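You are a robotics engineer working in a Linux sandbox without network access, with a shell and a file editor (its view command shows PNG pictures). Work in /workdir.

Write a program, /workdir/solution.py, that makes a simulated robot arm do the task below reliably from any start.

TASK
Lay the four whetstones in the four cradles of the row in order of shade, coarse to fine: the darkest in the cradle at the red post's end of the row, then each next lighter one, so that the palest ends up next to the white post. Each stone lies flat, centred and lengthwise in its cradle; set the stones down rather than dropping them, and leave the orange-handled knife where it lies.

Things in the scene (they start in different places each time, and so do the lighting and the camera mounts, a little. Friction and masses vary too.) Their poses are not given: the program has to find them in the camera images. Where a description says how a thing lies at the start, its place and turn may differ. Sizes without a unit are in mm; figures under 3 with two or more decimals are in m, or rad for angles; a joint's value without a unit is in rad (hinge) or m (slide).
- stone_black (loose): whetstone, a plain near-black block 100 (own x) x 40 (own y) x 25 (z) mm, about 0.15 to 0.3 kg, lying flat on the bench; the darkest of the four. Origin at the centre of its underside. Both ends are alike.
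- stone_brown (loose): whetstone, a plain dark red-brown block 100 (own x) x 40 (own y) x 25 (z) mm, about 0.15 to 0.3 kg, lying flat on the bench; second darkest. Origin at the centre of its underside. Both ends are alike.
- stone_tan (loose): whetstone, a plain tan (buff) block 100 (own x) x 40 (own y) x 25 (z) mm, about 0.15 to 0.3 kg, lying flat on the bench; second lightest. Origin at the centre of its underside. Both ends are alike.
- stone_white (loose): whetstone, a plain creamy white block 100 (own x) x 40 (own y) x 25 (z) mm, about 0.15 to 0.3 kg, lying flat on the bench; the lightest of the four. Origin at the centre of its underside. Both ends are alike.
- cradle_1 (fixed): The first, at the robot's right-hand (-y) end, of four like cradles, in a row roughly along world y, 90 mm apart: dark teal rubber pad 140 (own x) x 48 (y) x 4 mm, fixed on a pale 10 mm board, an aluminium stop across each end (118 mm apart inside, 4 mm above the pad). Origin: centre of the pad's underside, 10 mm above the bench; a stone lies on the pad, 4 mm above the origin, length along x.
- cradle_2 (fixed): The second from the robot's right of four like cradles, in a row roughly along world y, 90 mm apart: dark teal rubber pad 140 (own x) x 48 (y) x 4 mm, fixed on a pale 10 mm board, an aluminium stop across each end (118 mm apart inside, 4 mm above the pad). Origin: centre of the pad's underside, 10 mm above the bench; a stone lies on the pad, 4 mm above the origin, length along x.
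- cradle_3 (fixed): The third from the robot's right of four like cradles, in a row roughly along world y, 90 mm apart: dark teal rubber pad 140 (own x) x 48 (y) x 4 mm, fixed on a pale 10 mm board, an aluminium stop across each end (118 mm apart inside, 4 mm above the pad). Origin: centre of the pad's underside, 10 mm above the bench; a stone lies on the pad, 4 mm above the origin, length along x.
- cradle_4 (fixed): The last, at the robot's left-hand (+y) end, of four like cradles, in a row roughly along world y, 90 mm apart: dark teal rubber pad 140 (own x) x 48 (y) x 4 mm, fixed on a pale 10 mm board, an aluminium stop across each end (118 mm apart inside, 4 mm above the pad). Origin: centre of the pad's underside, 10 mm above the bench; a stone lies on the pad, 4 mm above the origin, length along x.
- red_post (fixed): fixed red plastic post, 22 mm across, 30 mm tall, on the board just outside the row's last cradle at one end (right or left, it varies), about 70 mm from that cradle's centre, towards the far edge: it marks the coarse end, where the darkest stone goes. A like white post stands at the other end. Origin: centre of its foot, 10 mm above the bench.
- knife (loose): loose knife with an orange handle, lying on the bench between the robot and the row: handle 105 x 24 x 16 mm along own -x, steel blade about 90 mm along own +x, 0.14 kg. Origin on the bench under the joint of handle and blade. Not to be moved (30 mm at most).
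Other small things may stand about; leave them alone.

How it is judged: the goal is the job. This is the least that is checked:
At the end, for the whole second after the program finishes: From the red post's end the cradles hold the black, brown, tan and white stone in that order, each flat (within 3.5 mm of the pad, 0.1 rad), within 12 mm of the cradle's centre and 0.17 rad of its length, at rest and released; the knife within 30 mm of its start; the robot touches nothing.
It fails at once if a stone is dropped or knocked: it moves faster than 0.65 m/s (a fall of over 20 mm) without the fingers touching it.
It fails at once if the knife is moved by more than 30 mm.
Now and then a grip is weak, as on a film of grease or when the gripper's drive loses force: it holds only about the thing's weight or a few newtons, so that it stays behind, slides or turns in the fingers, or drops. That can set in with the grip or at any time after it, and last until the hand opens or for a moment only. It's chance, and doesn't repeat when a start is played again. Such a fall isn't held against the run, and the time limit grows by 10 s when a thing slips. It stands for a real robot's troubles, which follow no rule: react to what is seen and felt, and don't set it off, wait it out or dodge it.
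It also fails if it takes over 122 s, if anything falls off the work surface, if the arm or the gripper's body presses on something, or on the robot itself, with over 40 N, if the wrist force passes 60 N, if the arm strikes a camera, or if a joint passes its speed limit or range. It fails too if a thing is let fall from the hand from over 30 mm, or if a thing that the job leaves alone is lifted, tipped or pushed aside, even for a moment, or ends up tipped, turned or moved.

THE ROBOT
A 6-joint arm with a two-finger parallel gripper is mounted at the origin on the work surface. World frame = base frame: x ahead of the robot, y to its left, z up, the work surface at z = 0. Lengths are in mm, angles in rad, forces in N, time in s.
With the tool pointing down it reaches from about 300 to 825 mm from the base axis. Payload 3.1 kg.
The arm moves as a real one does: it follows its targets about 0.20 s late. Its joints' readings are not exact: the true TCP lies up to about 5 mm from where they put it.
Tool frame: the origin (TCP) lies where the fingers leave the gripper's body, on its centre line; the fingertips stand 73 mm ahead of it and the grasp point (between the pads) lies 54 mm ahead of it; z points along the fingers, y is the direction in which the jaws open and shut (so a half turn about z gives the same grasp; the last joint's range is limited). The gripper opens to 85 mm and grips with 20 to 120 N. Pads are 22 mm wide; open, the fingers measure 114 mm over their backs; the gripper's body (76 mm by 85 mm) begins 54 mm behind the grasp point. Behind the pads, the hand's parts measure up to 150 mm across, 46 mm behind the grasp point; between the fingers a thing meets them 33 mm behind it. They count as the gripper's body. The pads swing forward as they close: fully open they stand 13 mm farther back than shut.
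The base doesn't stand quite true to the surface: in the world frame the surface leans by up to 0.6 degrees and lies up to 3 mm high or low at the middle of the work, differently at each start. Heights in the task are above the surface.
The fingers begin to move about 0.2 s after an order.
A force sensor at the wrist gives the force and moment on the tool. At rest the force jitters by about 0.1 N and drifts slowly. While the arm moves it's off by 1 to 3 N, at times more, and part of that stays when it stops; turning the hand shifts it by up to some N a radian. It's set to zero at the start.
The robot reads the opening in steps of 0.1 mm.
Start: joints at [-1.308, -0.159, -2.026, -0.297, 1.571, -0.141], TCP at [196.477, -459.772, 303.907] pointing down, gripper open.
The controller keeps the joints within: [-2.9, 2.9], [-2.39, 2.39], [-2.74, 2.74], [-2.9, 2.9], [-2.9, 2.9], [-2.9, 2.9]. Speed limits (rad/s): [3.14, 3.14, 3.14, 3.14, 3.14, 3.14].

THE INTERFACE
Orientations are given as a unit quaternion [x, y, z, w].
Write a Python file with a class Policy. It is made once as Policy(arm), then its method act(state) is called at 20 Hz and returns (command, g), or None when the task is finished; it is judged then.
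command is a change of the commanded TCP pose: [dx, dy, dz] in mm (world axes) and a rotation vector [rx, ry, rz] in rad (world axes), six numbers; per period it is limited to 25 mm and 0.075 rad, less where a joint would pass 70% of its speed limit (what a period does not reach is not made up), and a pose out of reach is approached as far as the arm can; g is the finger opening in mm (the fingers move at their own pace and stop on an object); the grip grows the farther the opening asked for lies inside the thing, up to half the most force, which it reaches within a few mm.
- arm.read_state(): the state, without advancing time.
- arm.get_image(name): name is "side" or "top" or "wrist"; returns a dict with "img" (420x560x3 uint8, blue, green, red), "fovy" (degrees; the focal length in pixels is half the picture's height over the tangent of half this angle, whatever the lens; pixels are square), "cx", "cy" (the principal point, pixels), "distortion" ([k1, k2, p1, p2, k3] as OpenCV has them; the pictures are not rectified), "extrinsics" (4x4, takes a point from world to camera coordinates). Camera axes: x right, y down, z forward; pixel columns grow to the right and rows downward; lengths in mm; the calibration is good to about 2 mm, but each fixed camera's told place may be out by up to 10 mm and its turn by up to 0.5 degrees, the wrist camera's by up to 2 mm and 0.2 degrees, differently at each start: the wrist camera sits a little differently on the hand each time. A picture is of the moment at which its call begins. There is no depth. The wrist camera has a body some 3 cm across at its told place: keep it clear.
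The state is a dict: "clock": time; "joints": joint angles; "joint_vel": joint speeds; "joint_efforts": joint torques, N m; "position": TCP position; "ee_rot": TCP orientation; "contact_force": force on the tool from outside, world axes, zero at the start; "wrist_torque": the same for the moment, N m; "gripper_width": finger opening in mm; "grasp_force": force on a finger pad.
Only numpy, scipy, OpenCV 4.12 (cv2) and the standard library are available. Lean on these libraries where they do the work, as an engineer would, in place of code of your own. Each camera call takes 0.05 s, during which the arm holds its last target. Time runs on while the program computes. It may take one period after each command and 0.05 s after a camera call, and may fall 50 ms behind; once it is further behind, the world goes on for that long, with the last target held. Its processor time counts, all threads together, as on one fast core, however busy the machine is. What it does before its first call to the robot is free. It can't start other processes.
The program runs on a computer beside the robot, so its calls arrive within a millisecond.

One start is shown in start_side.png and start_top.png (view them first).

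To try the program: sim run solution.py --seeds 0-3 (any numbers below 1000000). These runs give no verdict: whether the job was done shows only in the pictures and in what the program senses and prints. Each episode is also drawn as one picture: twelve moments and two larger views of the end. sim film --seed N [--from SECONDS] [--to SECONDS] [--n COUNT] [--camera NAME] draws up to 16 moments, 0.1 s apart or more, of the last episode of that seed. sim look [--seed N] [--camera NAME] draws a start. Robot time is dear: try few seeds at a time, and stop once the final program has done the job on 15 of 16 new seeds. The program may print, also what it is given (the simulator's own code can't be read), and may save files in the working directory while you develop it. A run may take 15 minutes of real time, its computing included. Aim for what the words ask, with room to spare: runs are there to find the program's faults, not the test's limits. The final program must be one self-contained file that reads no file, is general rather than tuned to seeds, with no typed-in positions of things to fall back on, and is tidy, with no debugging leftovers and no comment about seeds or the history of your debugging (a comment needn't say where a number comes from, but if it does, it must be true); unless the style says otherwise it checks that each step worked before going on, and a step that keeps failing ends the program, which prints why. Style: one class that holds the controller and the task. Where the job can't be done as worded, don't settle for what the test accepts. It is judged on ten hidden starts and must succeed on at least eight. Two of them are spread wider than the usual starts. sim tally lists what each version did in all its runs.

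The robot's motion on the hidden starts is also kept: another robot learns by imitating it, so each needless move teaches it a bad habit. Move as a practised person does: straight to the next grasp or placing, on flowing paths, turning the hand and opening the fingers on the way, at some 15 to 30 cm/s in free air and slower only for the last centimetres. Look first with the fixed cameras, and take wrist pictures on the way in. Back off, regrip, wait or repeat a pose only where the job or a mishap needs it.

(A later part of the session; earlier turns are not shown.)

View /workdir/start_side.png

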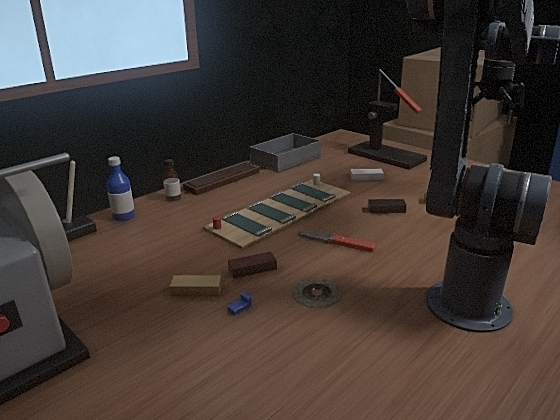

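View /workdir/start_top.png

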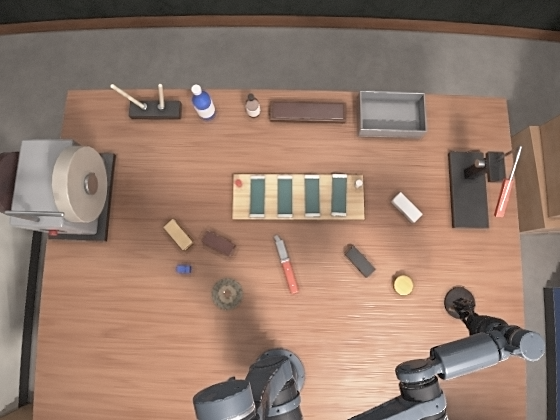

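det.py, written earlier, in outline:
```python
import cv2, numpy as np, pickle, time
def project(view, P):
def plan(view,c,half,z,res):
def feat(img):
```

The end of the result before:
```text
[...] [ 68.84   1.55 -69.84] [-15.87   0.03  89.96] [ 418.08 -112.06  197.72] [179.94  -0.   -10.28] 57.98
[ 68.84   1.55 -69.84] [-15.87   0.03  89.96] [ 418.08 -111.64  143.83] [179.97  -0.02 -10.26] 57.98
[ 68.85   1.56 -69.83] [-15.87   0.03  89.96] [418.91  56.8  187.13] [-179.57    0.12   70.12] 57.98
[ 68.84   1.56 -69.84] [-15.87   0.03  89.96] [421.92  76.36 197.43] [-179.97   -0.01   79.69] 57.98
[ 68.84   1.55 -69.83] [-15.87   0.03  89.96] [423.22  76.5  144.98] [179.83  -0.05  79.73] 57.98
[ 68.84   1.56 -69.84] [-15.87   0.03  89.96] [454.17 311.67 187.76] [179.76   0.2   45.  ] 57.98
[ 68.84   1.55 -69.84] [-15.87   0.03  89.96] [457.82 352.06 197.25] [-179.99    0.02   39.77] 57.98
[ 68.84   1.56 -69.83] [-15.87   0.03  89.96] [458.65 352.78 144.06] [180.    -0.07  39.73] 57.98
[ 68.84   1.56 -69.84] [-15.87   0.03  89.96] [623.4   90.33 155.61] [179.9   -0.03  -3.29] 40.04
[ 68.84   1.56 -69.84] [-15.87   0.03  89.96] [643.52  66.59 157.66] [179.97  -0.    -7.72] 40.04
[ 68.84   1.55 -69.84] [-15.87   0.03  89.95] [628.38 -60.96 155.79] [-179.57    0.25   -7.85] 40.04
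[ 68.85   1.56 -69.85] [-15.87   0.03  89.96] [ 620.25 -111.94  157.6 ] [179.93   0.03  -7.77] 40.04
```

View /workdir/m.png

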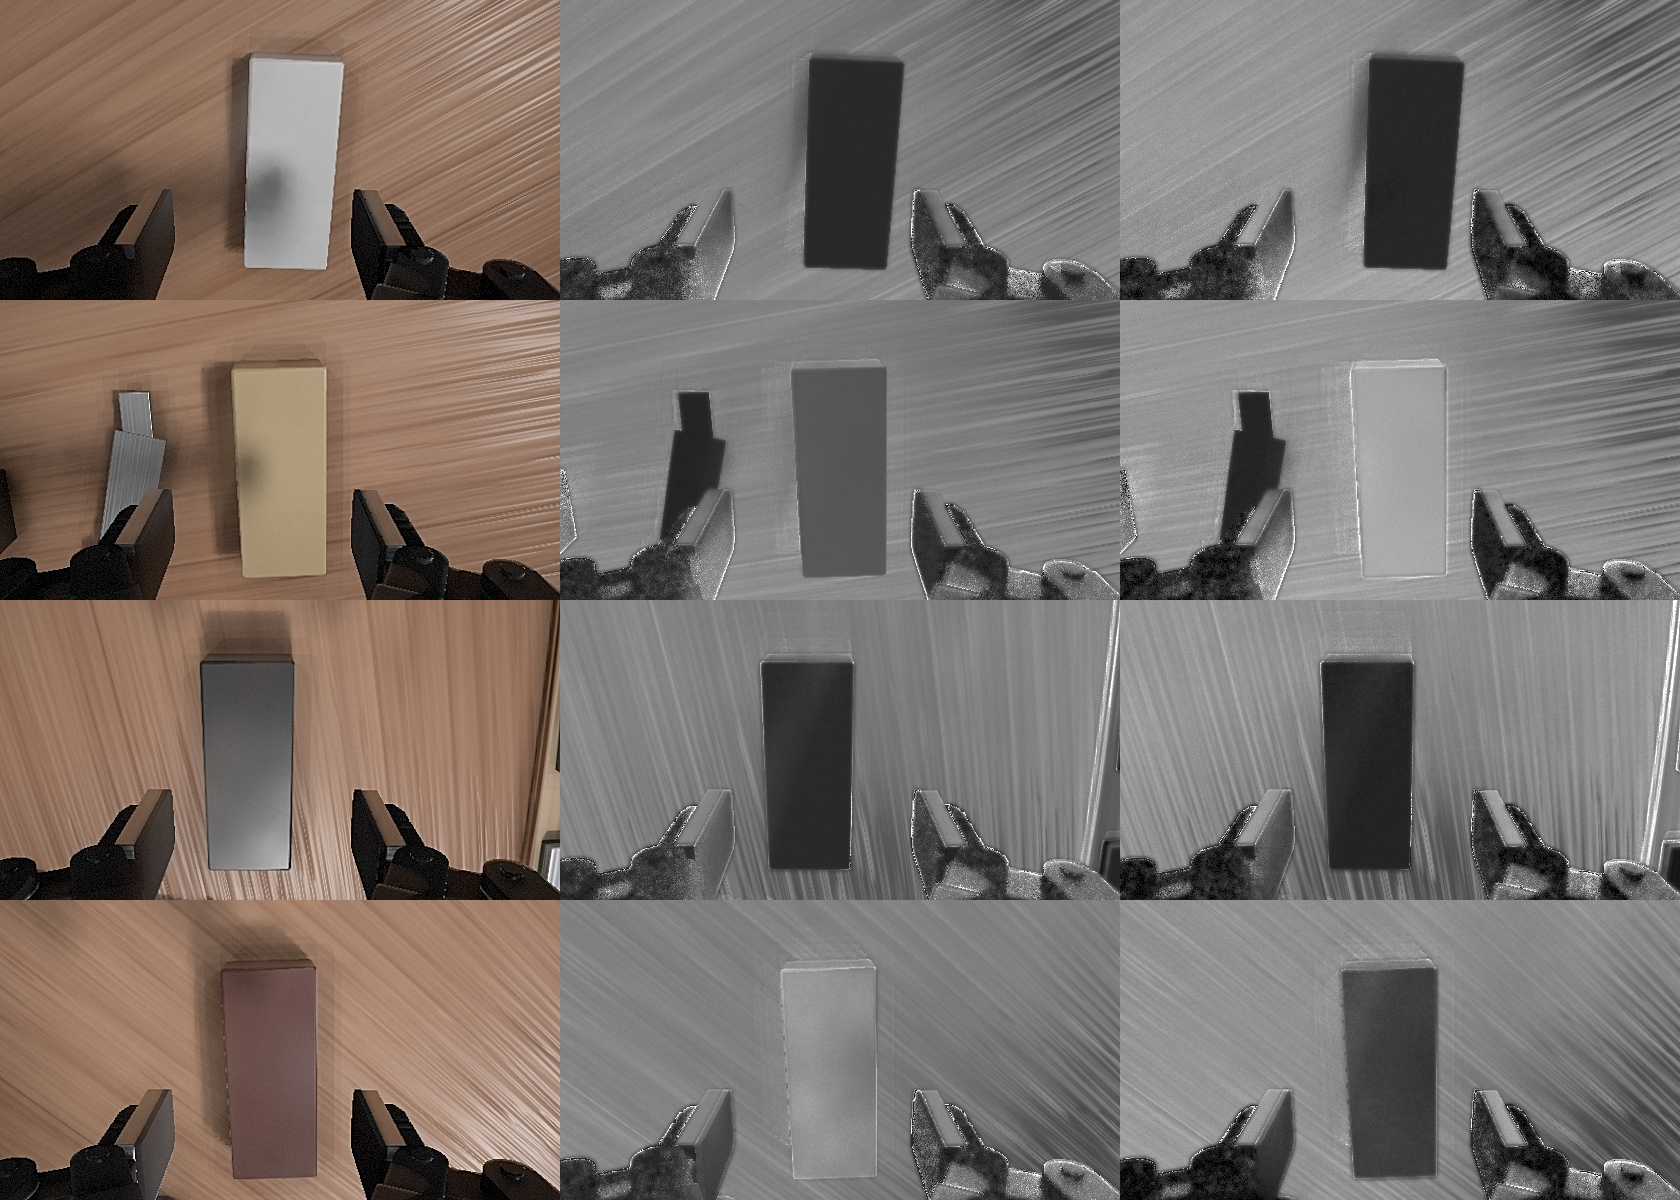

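```bash
cd /workdir; sim look --seed 20 --camera side; sim look --seed 2 --camera side; python3 - <<'E'
import pickle,glob,cv2,numpy as np
from det import project
d=pickle.load(open('data/h_3191222361.pkl','rb')); print(np.array([196.477,-459.772,303.907])-d['log'][0][0]['position'], d['log'][0][0]['ee_rot'])
d=pickle.load(open('data/s_3205801417.pkl','rb'))
o=[]
for n,sl in(('top',np.s_[110:320,0:200]),('side',np.s_[130:340,0:200])):
    im=cv2.resize(d[n]['img'],None,fx=4,fy=4,interpolation=cv2.INTER_CUBIC)
    t=np.linspace(0,6.3,60)
    for y,col in((550,(0,255,0)),(580,(255,0,0))):
        P=np.c_[560+100*np.cos(t),np.full(60,y),150+100*np.sin(t)]
        cv2.polylines(im,[(project(d[n],P)*4+1.5).astype(int)],False,col)
    for y in (500,550,600): cv2.polylines(im,[(project(d[n],np.array([[400,y,0],[500,y,0],[600,y,0],[700,y,0.]]))*4).astype(int)],False,(0,0,255))
    o.append(im[sl[0].start*4:sl[0].stop*4,:800])
fs=sorted(glob.glob('pics/look_*'),key=lambda f:int(f[10:-4]))[-2:]
cv2.imwrite('m.png',np.vstack([np.hstack(o),np.hstack([cv2.resize(cv2.imread(f),(800,600)) for f in fs])]))
E
```

View /workdir/m.png

```text
picture: /workdir/pics/look_51.png
picture: /workdir/pics/look_52.png
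[-1.9159561  -3.57817546  7.71851708] [ 0.83577622 -0.54898343 -0.00623722 -0.00750965]
```

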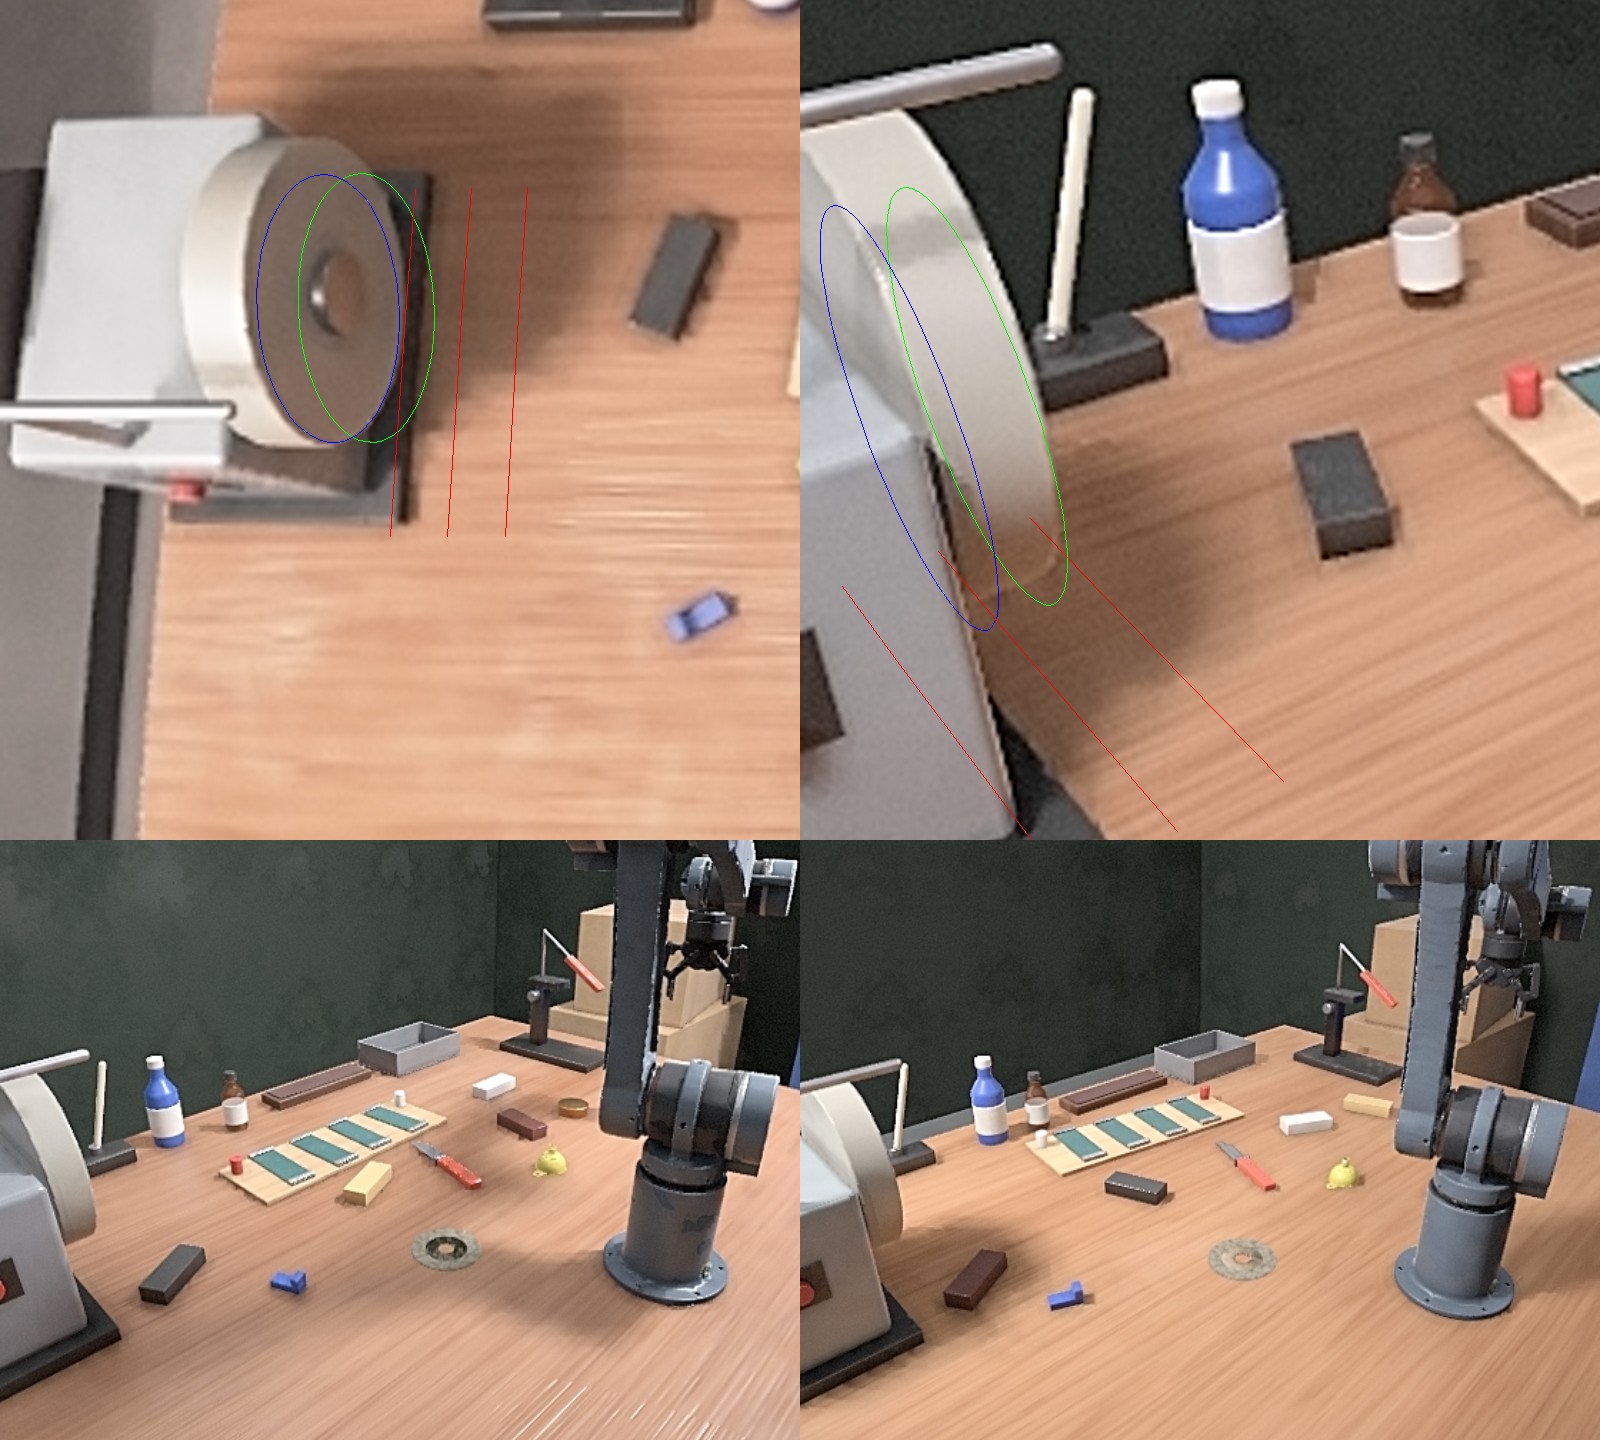

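```bash
cd /workdir; cat > solution.py <<'E'
"""Lay four whetstones in their cradles, the darkest next to the red post.

The fixed cameras give the layout. Wrist pictures taken on the way in refine it: the
outlines of the stones and the pads are fitted to the colour edges in the picture.

Poses are 4x4 matrices or coordinates (x, y, z, yaw, pitch, roll), in mm and rad.
All frames have z up. A stone's origin is the centre of its top face, a cradle's the
centre of its pad's top. The hand's is the TCP, with x towards the wrist camera.
"""
import itertools

import cv2
import numpy as np
from scipy.optimize import least_squares, linear_sum_assignment
from scipy.spatial.transform import Rotation

# The things
STONES = ("black", "brown", "tan", "white")
LENGTH, WIDTH, HEIGHT = 100.0, 40.0, 25.0
PAD_LENGTH, PAD_WIDTH, PAD_TOP, STOP_HEIGHT = 118.0, 48.0, 14.0, 4.0
CRADLE_OFFSETS = (np.arange(4) - 1.5) * 90.0
# Typical colour of each stone, and its spread: log brightness, log(R/G), log(G/B)
COLOURS = np.array([[4.45, 0.05, 0.02], [4.65, 0.29, 0.06], [5.30, 0.13, 0.24], [5.45, 0.02, 0.01]])
COLOUR_SPREAD = np.array([[0.40, 0.05, 0.04], [0.40, 0.08, 0.04], [0.35, 0.06, 0.08], [0.30, 0.04, 0.04]])
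COLOUR_WEIGHTS = np.array([0.25, 1.0, 1.4], np.float32)

# The robot
PERIOD = 0.05
START = np.array([196.477, -459.772, 303.907, -1.167, 0.0, 0.0])
TOOL_FLIP = np.diag([1.0, -1.0, -1.0])
ARM_OFFSET = 70.0        # of the TCP from the plane of the arm
WRIST_RANGE = 2.8
CAMERA_REACH = 85.0      # from the tool axis to the far side of the wrist camera
SIDE_LIMIT = 500.0       # |y| beyond which the camera is rather turned inwards
FINGER_LENGTH = 70.0     # when closed on a stone
OPEN, SHUT = 55.0, 30.0

# The motion
SPEED, RISE_SPEED, ACCELERATION = 280.0, 200.0, 900.0
TURN_RADIUS = 230.0      # one radian counts as this many mm of travel
NEAR_SPEED, CREEP_SPEED = 70.0, 12.0
GRIP_DEPTH = 18.0        # of the fingertips below a stone's top
VIEW_HEIGHT = 170.0      # of the TCP on the way to a stone
CARRY_HEIGHT = 44.0      # of a carried stone's underside above the pads
TOUCH_FORCE, BUMP_FORCE = 5.0, 12.0
TRIES = 4


def frame(x=0.0, y=0.0, z=0.0, yaw=0.0, pitch=0.0, roll=0.0):
    pose = np.eye(4)
    pose[:3, :3] = Rotation.from_euler("ZYX", [yaw, pitch, roll]).as_matrix()
    pose[:3, 3] = x, y, z
    return pose


def coords(pose, near_yaw=0.0):
    """The coordinates of a pose, with the yaw within half a turn of near_yaw."""
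    yaw, pitch, roll = Rotation.from_matrix(pose[:3, :3]).as_euler("ZYX")
    return np.r_[pose[:3, 3], near_yaw + wrap(yaw - near_yaw), pitch, roll]


def wrap(angle, period=2 * np.pi):
    return (angle + period / 2) % period - period / 2


def transform(pose, points):
    return np.asarray(points) @ pose[:3, :3].T + pose[:3, 3]


def grid(xs, ys, zs):
    """Points indexed [y, x, z]."""
    return np.stack(np.meshgrid(xs, ys, zs), -1).astype(float)


def project(view, points):
    """Pixels of world points. Written out because cv2.projectPoints is slow on whole grids."""
    p = transform(np.asarray(view["extrinsics"]), points)
    x, y = (p[..., i] / np.maximum(p[..., 2], 1.0) for i in (0, 1))
    k1, k2, p1, p2, k3 = view["distortion"]
    r2 = np.minimum(x * x + y * y, 2.0)
    radial = 1 + r2 * (k1 + r2 * (k2 + r2 * k3))
    focal = view["img"].shape[0] / 2 / np.tan(np.radians(view["fovy"]) / 2)
    return np.stack([view["cx"] + focal * (x * radial + 2 * p1 * x * y + p2 * (r2 + 2 * x * x)),
                     view["cy"] + focal * (y * radial + 2 * p2 * x * y + p1 * (r2 + 2 * y * y))], -1)


def sample(image, pixels, border=cv2.BORDER_REPLICATE):
    """The image's values at an array of pixels."""
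    flat = pixels.reshape(len(pixels), -1, 2).astype(np.float32)
    values = cv2.remap(image, flat, None, cv2.INTER_LINEAR, borderMode=border)
    return values.reshape(pixels.shape[:-1] + image.shape[2:])


def colour(bgr):
    """Log brightness, log(R/G) and log(G/B). Shadows hardly change the last two."""
    mix = np.array([[1 / 3, 1 / 3, 1 / 3], [0, -1, 1], [-1, 1, 0]], np.float32)
    return np.log(bgr.astype(np.float32) + 12) @ mix.T


def outline(length, width, y=0.0, end_height=0.0):
    """A rectangle as short pieces of edge: (points along each piece, its outward normal)."""
    along = np.linspace(-0.5, 0.5, 6)
    points, normals = [], []
    for sign in (1, -1):
        for x in np.linspace(-0.43, 0.43, 8) * length:
            points.append(grid(x + 9 * along, y + sign * width / 2, 0).reshape(-1, 3))
            normals.append((0, sign, 0))
        for v in np.linspace(-0.3, 0.3, 3) * width:
            points.append(grid(sign * length / 2, y + v + 9 * along, end_height).reshape(-1, 3))
            normals.append((sign, 0, 0))
    return np.array(points), np.array(normals, float)


STONE_CORNERS = grid([-LENGTH / 2, LENGTH / 2], [-WIDTH / 2, WIDTH / 2], [-HEIGHT, 0]).reshape(-1, 3)
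STONE_OUTLINE = outline(LENGTH, WIDTH)
ROW_OUTLINE = tuple(np.concatenate(part) for part in
                    zip(*(outline(PAD_LENGTH, PAD_WIDTH, y, STOP_HEIGHT) for y in CRADLE_OFFSETS)))


class Policy:
    def __init__(self, arm):
        cv2.setNumThreads(1)
        self.arm = arm
        self.state = None
        self.command = START.copy()
        self.velocity = np.zeros(6)
        self.opening = OPEN
        self.row = None          # pose of the middle of the row of cradles
        self.slots = None        # where along the row each stone belongs
        self.stones = []         # pose of each stone
        self.in_hand = None      # pose of the held stone in the hand's frame
        self.seen = set()        # what the wrist camera has measured so far

    # ------------------------------------------------------------------ finding things

    @staticmethod
    def _find_row(view):
        """Pose of the row of cradles in a fixed camera's picture, from its four teal stripes."""
        step = 4.0
        points = grid(np.arange(300, 920, step), np.arange(-540, 540, step), PAD_TOP)[:, :, 0]
        teal = np.clip(-colour(sample(view["img"], project(view, points)))[..., 1], -0.15, 0.15)
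        window = grid(np.arange(-36, 37) * step, np.arange(-54, 55) * step, 0)[:, :, 0]
        found = []
        for yaw in np.radians(np.arange(-30, 31, 2)):
            p = transform(frame(yaw=-yaw), window)
            inside = (abs(p[..., 0]) < PAD_LENGTH / 2) & (abs(p[..., 1]) < 195)
            pads = inside & (abs(p[..., 1, None] - CRADLE_OFFSETS).min(-1) < PAD_WIDTH / 2)
            wood = inside & ~pads
            kernel = (pads / pads.sum() - wood / wood.sum()).astype(np.float32)
            _, score, _, (i, j) = cv2.minMaxLoc(cv2.matchTemplate(teal, kernel, cv2.TM_CCORR))
            found.append((score, *points[j + 54, i + 36], yaw))
        score, *place = max(found)
        if score < 0.03:
            raise RuntimeError("the row of cradles is not to be seen")
        return frame(*place)

    @staticmethod
    def _find_blocks(view, centre, span, yaws, step, count, allowed=None):
        """The best stone-sized, evenly coloured rectangles within span of centre, in its plane.

        Returns (score, pose, colour) for each, the best first.
        """
        reach = np.asarray(span) + LENGTH / 2 + 14
        points = grid(*(np.arange(-r, r, step) for r in reach), 0)[:, :, 0] + centre
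        colours = colour(sample(view["img"], project(view, points)))
        plan = colours * COLOUR_WEIGHTS
        plan = np.dstack([plan, (plan * plan).sum(-1)])
        rows, columns = plan.shape[:2]
        long, wide = (int(size / step) // 2 * 2 + 1 for size in (LENGTH - 16, WIDTH - 14))
        scores = []
        for yaw in yaws:
            c, s = abs(np.cos(yaw)), abs(np.sin(yaw))
            size = int(columns * c + rows * s), int(columns * s + rows * c)
            turn = cv2.getRotationMatrix2D(((columns - 1) / 2, (rows - 1) / 2), np.degrees(yaw), 1)
            turn[:, 2] += (size[0] - columns) / 2, (size[1] - rows) / 2
            turned = cv2.warpAffine(plan, turn, size, borderMode=cv2.BORDER_REPLICATE)
            face = cv2.blur(turned, (long, wide))
            unevenness = cv2.transform(face * face, np.array([[-1.0, -1, -1, 0]])) + face[..., 3]
            contrasts = []
            for axis, strip, offset in ((0, (long, 1), WIDTH / 2 + 5), (1, (1, wide), LENGTH / 2 + 5)):
                beside = cv2.blur(turned, strip)
                for sign in (1, -1):
                    change = np.roll(beside, sign * round(offset / step), axis) - face
                    contrasts.append(np.sqrt(cv2.transform(change * change, np.array([[1.0, 1, 1, 0]]))))
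            contrast = 0.6 * np.min(contrasts, 0) + 0.4 * np.mean(contrasts, 0)
            score = contrast / (np.sqrt(np.maximum(unevenness, 0)) + 0.04)
            scores.append(cv2.warpAffine(score, turn, (columns, rows),
                                         flags=cv2.INTER_LINEAR | cv2.WARP_INVERSE_MAP))
        scores = np.array(scores)
        best = scores.max(0) * (abs(points - centre)[..., :2] <= span).all(-1)
        if allowed is not None:
            best *= allowed(points)
        blocks = []
        for _ in range(count):
            _, score, _, (i, j) = cv2.minMaxLoc(best)
            if score < 0.5:
                break
            patch = colours[j - 2:j + 3, i - 2:i + 3].mean((0, 1))
            blocks.append((score, frame(*points[j, i], yaws[scores[:, j, i].argmax()]), patch))
            cv2.circle(best, (i, j), int(36 / step), 0, -1)
        return blocks

    @staticmethod
    def _colour_misfit(seen):
        """How unlike each of the four stones a colour is."""
        return np.log1p((((seen - COLOURS) / COLOUR_SPREAD) ** 2).sum(-1) / 4)

    def _survey(self):
        """Find the row, its red end and the stones with the fixed cameras."""
        top, side = self.arm.get_image("top"), self.arm.get_image("side")
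        self.row = self._find_row(top)
        to_side = self._find_row(side)[:3, 3] - self.row[:3, 3]

        redness = []
        for end in (-1, 1):
            points = transform(self.row, grid(np.arange(10, 70, 3), end * np.arange(172, 205, 3), 20))
            redness.append(sum(np.percentile(colour(sample(view["img"], project(view, p)))[..., 1], 95)
                               for view, p in ((top, points), (side, points + to_side))))
        if abs(redness[0] - redness[1]) < 0.15:
            raise RuntimeError("the red post cannot be told from the white one")
        self.slots = CRADLE_OFFSETS if redness[0] > redness[1] else CRADLE_OFFSETS[::-1]

        def open_bench(points):
            on_board = (abs(transform(np.linalg.inv(self.row), points)[..., :2]) < (85, 220)).all(-1)
            radius = np.hypot(points[..., 0], points[..., 1])
            return ~on_board & (radius > 290) & (radius < 820)

        blocks = self._find_blocks(top, (480, 0, HEIGHT), (300, 560), np.radians(np.arange(0, 180, 10)),
                                   4.0, 20, open_bench)
        if len(blocks) < len(STONES):
            raise RuntimeError("fewer than four stones are to be seen")
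        costs = []
        for score, pose, from_top in blocks:
            points = transform(pose, grid([-20, 0, 20], [-6, 0, 6], -5)) + to_side
            from_side = np.median(colour(sample(side["img"], project(side, points))).reshape(-1, 3), 0)
            costs.append(self._colour_misfit(from_top) + 0.6 * self._colour_misfit(from_side)
                         - 2 * np.log(min(score, 4.0)))
        _, chosen = linear_sum_assignment(np.transpose(costs))
        self.stones = [blocks[i][1] for i in chosen]

    def _wrist_view(self, hiding=()):
        """A wrist picture, with the hand's pose and a mask of what fingers and given stones leave clear."""
        self.state = self.arm.read_state()
        view = dict(self.arm.get_image("wrist"), hand=self._hand())
        gap = self.state["gripper_width"] / 2
        finger = [(14, gap - 2, -74), (14, gap + 11, -74), (-14, gap - 2, -74), (-14, gap - 2, -20),
                  (18, gap - 8, -20), (22, gap + 20, -45), (26, 75, -15), (-14, 75, -15)]
        solids = [transform(view["hand"], np.array(finger) * (1, side, 1)) for side in (1, -1)]
        solids += [transform(pose, STONE_CORNERS * 1.05) for pose in hiding]
        view["clear"] = np.ones(view["img"].shape[:2], np.float32)
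        for solid in solids:
            cv2.fillConvexPoly(view["clear"], cv2.convexHull(project(view, solid).astype(np.int32)), 0)
        return view

    @staticmethod
    def _fit(view, pose, model, slack, search):
        """Fit an outline to the edges at which the colour of its face ends.

        slack is the uncertainty of the pose along and about its own axes, search the distance
        in pixels to look for edges. Returns the fitted pose, or None if the edges do not bear it out.
        """
        points, normals = model
        middles = points.mean(1)
        ends = normals[:, 0] != 0

        def clear(pixels):
            return sample(view["clear"], pixels, cv2.BORDER_CONSTANT) > 0.99

        def shifted(scaled):
            return pose @ frame(*(scaled * slack))

        scaled = np.zeros(6)
        for reach in (search, max(search // 2, 6), 5):
            current = shifted(scaled)
            pixels = project(view, transform(current, points))
            tangents = pixels[:, -1] - pixels[:, 0]
            outward = tangents[:, ::-1] * (1, -1) / np.linalg.norm(tangents, axis=1, keepdims=True)
            inner = project(view, transform(current, middles - 14 * normals))
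            outward *= np.sign(((pixels.mean(1) - inner) * outward).sum(1, keepdims=True))
            if clear(inner).sum() < 4:
                return None
            face = np.median(colour(sample(view["img"], inner))[clear(inner)], 0)

            offsets = np.arange(-reach - 4, reach + 5)
            scans = pixels[:, :, None] + offsets[:, None] * outward[:, None, None]
            unlike = np.linalg.norm((colour(sample(view["img"], scans).mean(1)) - face) * COLOUR_WEIGHTS, axis=-1)
            visible = cv2.erode(clear(scans).all(1).astype(np.uint8), np.ones((1, 7)))
            rise = np.gradient(cv2.GaussianBlur(unlike, (9, 1), 1.5), axis=1)
            rise = (rise * visible * np.exp(-0.5 * (offsets / (1.5 * reach)) ** 2))[:, 3:-3]
            peak = rise[:, 1:-1].argmax(1) + 1
            before, at, after = (rise[np.arange(len(rise)), peak + i] for i in (-1, 0, 1))
            found = offsets[3:-3][peak] + np.clip((after - before) / (4 * at - 2 * before - 2 * after + 1e-9), -1, 1)
            expected = visible[:, reach + 4] > 0
            use = expected & (at > 0.006)
            if use.sum() < 6:
                return None
            edges = pixels.mean(1) + found[:, None] * outward

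            def misses(scaled):
                return ((project(view, transform(shifted(scaled), middles)) - edges) * outward).sum(1)

            # The misses are close to linear in the pose, so one Jacobian serves a whole pass.
            start, miss = scaled, misses(scaled)
            slope = np.transpose([(misses(start + 0.01 * axis) - miss) / 0.01 for axis in np.eye(6)])
            noise = reach / 5
            a = np.vstack([slope[use] / noise, np.eye(6)])
            b = np.r_[(miss - slope @ start)[use] / noise, np.zeros(6)]
            scaled = least_squares(lambda s: a @ s + b, start, lambda s: a.copy(), loss="soft_l1", ftol=1e-3).x
        good = use & (abs(misses(scaled)) < 3)
        if good.sum() < max(6, 0.6 * expected.sum()) or not good[ends].any():
            return None
        return shifted(scaled)

    def _hand(self):
        pose = frame(*self.state["position"])
        pose[:3, :3] = Rotation.from_quat(self.state["ee_rot"]).as_matrix() @ TOOL_FLIP
        return pose
E
cat > t1.py <<'E'
from solution import *
import pickle,glob,time
np.set_printoptions(precision=2,suppress=True,linewidth=170)
class Arm:
    def get_image(s,n): return s.d[n]
    def read_state(s): return s.d['state']
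def draw(v,pose,model):
    im=v['img'].copy(); im[v['clear']==0]//=2; im[v['clear']==0,0]+=60
    if pose is not None:
        for p in project(v,transform(pose,model[0])): cv2.line(im,tuple((p[0]*16).astype(int)),tuple((p[-1]*16).astype(int)),(0,255,0),1,cv2.LINE_AA,4)
    return im
if __name__=='__main__':
  out=[]
  for f in sorted(glob.glob('data/h_*')):
    d=pickle.load(open(f,'rb')); a=Arm(); a.d=d; P=Policy(a); t=time.time(); P._survey(); print('survey',time.time()-t,coords(P.row),P.slots)
    for s in P.stones: print(coords(s))
    for k,(v,st) in enumerate(d['pics']):
        d['wrist']=v; d['state']=st; v=P._wrist_view(); t=time.time()
        if k<12:
            i=np.argmin([np.linalg.norm(s[:2,3]-d['r'][k//3][:2]) for s in P.stones]); q=coords(P.stones[i])
            b=P._find_blocks(v,q[:3],(30,30),q[3]+np.radians([-12,-6,0,6,12]),2.5,1)[0]; t1=time.time()-t
            r=P._fit(v,b[1],STONE_OUTLINE,(5,5,8,.1,.01,.01),14); out.append(draw(v,r,STONE_OUTLINE))
            print(k,STONES[i],round(b[0],1),b[2],P._colour_misfit(b[2]),coords(b[1])[:4],None if r is None else coords(r),round(t1,3),round(time.time()-t,3))
        else:
            r=P._fit(v,P.row,ROW_OUTLINE,(10,10,5,.03,.01,.01),45); out.append(draw(v,r,ROW_OUTLINE)); print(k,None if r is None else coords(r)*[1,1,1,57,57,57],time.time()-t)
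  cv2.imwrite('m.png',np.vstack([np.hstack([out[k] for k in row]) for row in ([0,5,13],[14,15,16],[24,30,31])]))
E
python3 t1.py
```

View /workdir/m.png

```text
survey 0.25759410858154297 [592.    16.    14.    -0.14   0.     0.  ] [ 135.   45.  -45. -135.]
[ 384.   -236.     25.      1.22    0.      0.  ]
[356.   -12.    25.     2.79   0.     0.  ]
[428.    80.    25.     2.79   0.     0.  ]
[484.   388.    25.     0.35   0.     0.  ]
0 black 1.5 [ 4.35  0.02 -0.  ] [0.18 1.54 1.8  1.48] [ 387.5  -245.     25.      1.12] [ 386.73 -238.04   21.89    1.17   -0.     -0.  ] 0.005 0.016
1 black 0.9 [3.76 0.21 0.14] [1.9  1.24 1.91 2.86] [ 410.   -257.5    25.      1.01] None 0.004 0.008
2 black 0.7 [ 3.3   0.05 -0.01] [1.17 1.93 2.49 2.65] [ 377.5  -207.5    25.      1.01] None 0.004 0.007
3 black 4.0 [4.54 0.01 0.  ] [0.18 1.51 1.68 1.2 ] [ 377.5  -237.5    25.      1.12] [ 377.12 -239.66   17.13    1.14   -0.01    0.  ] 0.005 0.016
4 black 5.1 [ 4.6   0.01 -0.  ] [0.21 1.52 1.65 1.11] [ 380.   -235.     25.      1.12] [ 378.36 -241.82   11.05    1.14    0.      0.  ] 0.005 0.018
5 black 3.3 [ 4.63  0.01 -0.  ] [0.24 1.53 1.64 1.06] [ 382.5  -237.5    25.      1.12] [ 378.35 -241.76   12.29    1.15    0.01    0.  ] 0.005 0.016
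6 tan 2.9 [5.09 0.12 0.21] [2.01 1.75 0.14 2.17] [426.5  78.5  25.    2.9] [425.5   79.35  31.37   2.83   0.01  -0.  ] 0.005 0.015
7 tan 3.2 [5.11 0.12 0.21] [2.02 1.76 0.13 2.17] [426.5   78.5   25.     2.79] [423.55  79.55  21.91   2.83  -0.01   0.  ] 0.004 0.015
8 tan 2.3 [5.1  0.12 0.2 ] [2.   1.74 0.13 2.16] [426.5  78.5  25.    2.9] [424.18  79.2   21.29   2.83  -0.04   0.  ] 0.004 0.018
9 white 6.3 [5.31 0.01 0.  ] [0.87 1.67 1.45 0.09] [485.   386.5   25.     0.35] [485.06 380.61  51.87   0.37  -0.     0.  ] 0.006 0.019
10 white 6.9 [5.32 0.01 0.  ] [0.88 1.68 1.45 0.08] [485.   384.    25.     0.35] [482.79 383.77  22.73   0.36   0.     0.  ] 0.006 0.018
11 white 6.6 [5.3 0.  0. ] [0.87 1.67 1.45 0.09] [485.   384.    25.     0.35] [482.85 383.69  22.11   0.36   0.     0.  ] 0.005 0.015
12 [597.82   2.96  -7.45  -6.37   0.26   0.61] 0.015072107315063477
13 [596.11   8.39  -1.12  -6.14   1.38   1.85] 0.015827655792236328
14 [595.44  12.51  10.01  -7.39  -1.51  -5.91] 0.015776872634887695
15 [595.77  13.47  13.79  -7.63  -1.27  -1.66] 0.019491195678710938
survey 0.23627161979675293 [624.  -64.   14.   -0.1   0.    0. ] [ 135.   45.  -45. -135.]
[424.   80.   25.    1.4   0.    0. ]
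[460.  352.   25.    0.7   0.    0. ]
[ 420.   -108.     25.      2.97    0.      0.  ]
[ 448.   -396.     25.      2.62    0.      0.  ]
0 white 7.4 [ 5.26  0.   -0.  ] [0.83 1.68 1.48 0.15] [ 444.   -407.5    25.      2.62] [ 442.01 -406.13   33.54    2.58    0.05   -0.  ] 0.005 0.015
1 white 7.5 [ 5.27  0.   -0.  ] [0.86 1.69 1.49 0.15] [ 441.5  -407.5    25.      2.62] [ 438.48 -405.82   18.76    2.57   -0.     -0.  ] 0.005 0.015
2 white 4.5 [ 5.19  0.   -0.  ] [0.78 1.67 1.49 0.23] [ 441.5  -410.     25.      2.62] [ 438.11 -405.59   18.14    2.57   -0.     -0.  ] 0.005 0.017
3 tan 2.3 [4.94 0.12 0.21] [2.05 1.79 0.26 2.29] [ 406.   -117.     25.      2.97] [ 408.13 -117.2    29.27    3.      0.06   -0.01] 0.004 0.017
4 tan 2.9 [5.08 0.11 0.21] [2.   1.76 0.15 2.17] [ 406.   -117.     25.      2.97] [ 405.66 -116.35   18.36    3.     -0.      0.  ] 0.004 0.016
5 tan 2.6 [5.09 0.11 0.21] [2.01 1.77 0.14 2.18] [ 403.5  -119.5    25.      2.97] [ 405.34 -116.28   18.49    3.     -0.01   -0.  ] 0.005 0.016
6 black 3.5 [4.54 0.03 0.  ] [0.1  1.44 1.63 1.2 ] [415.   73.5  25.    1.4] [413.73  70.18  15.88   1.39   0.01  -0.  ] 0.004 0.015
7 black 3.1 [ 4.64  0.01 -0.  ] [0.28 1.56 1.66 1.06] [415.    71.    25.     1.29] [413.81  67.53  13.74   1.38   0.02  -0.  ] 0.004 0.016
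8 black 2.7 [ 4.71  0.01 -0.01] [0.34 1.58 1.64 0.96] [415.    73.5   25.     1.29] [413.39  67.06  13.13   1.39   0.06  -0.  ] 0.004 0.015
9 brown 3.3 [4.52 0.27 0.04] [1.76 0.12 1.64 2.57] [453.5 348.   25.    0.7] [452.09 346.85  21.48   0.72  -0.     0.  ] 0.005 0.017
10 brown 3.0 [4.57 0.25 0.03] [1.64 0.16 1.56 2.46] [453.5 345.5  25.    0.7] [451.08 343.27  18.77   0.72  -0.     0.  ] 0.005 0.016
11 brown 2.8 [4.6  0.25 0.03] [1.61 0.16 1.53 2.42] [453.5 345.5  25.    0.7] [450.75 343.09  19.25   0.72   0.    -0.  ] 0.004 0.015
12 [627.74 -78.74   6.94  -6.76   0.14  -0.05] 0.01623082160949707
13 [619.78 -75.41  10.    -5.56  -1.33  -0.1 ] 0.01601696014404297
14 [624.47 -75.26   6.42  -8.19  -0.48  -0.72] 0.016051769256591797
15 [615.39 -70.67   8.46  -8.05  -0.82  -1.24] 0.01717233657836914
```

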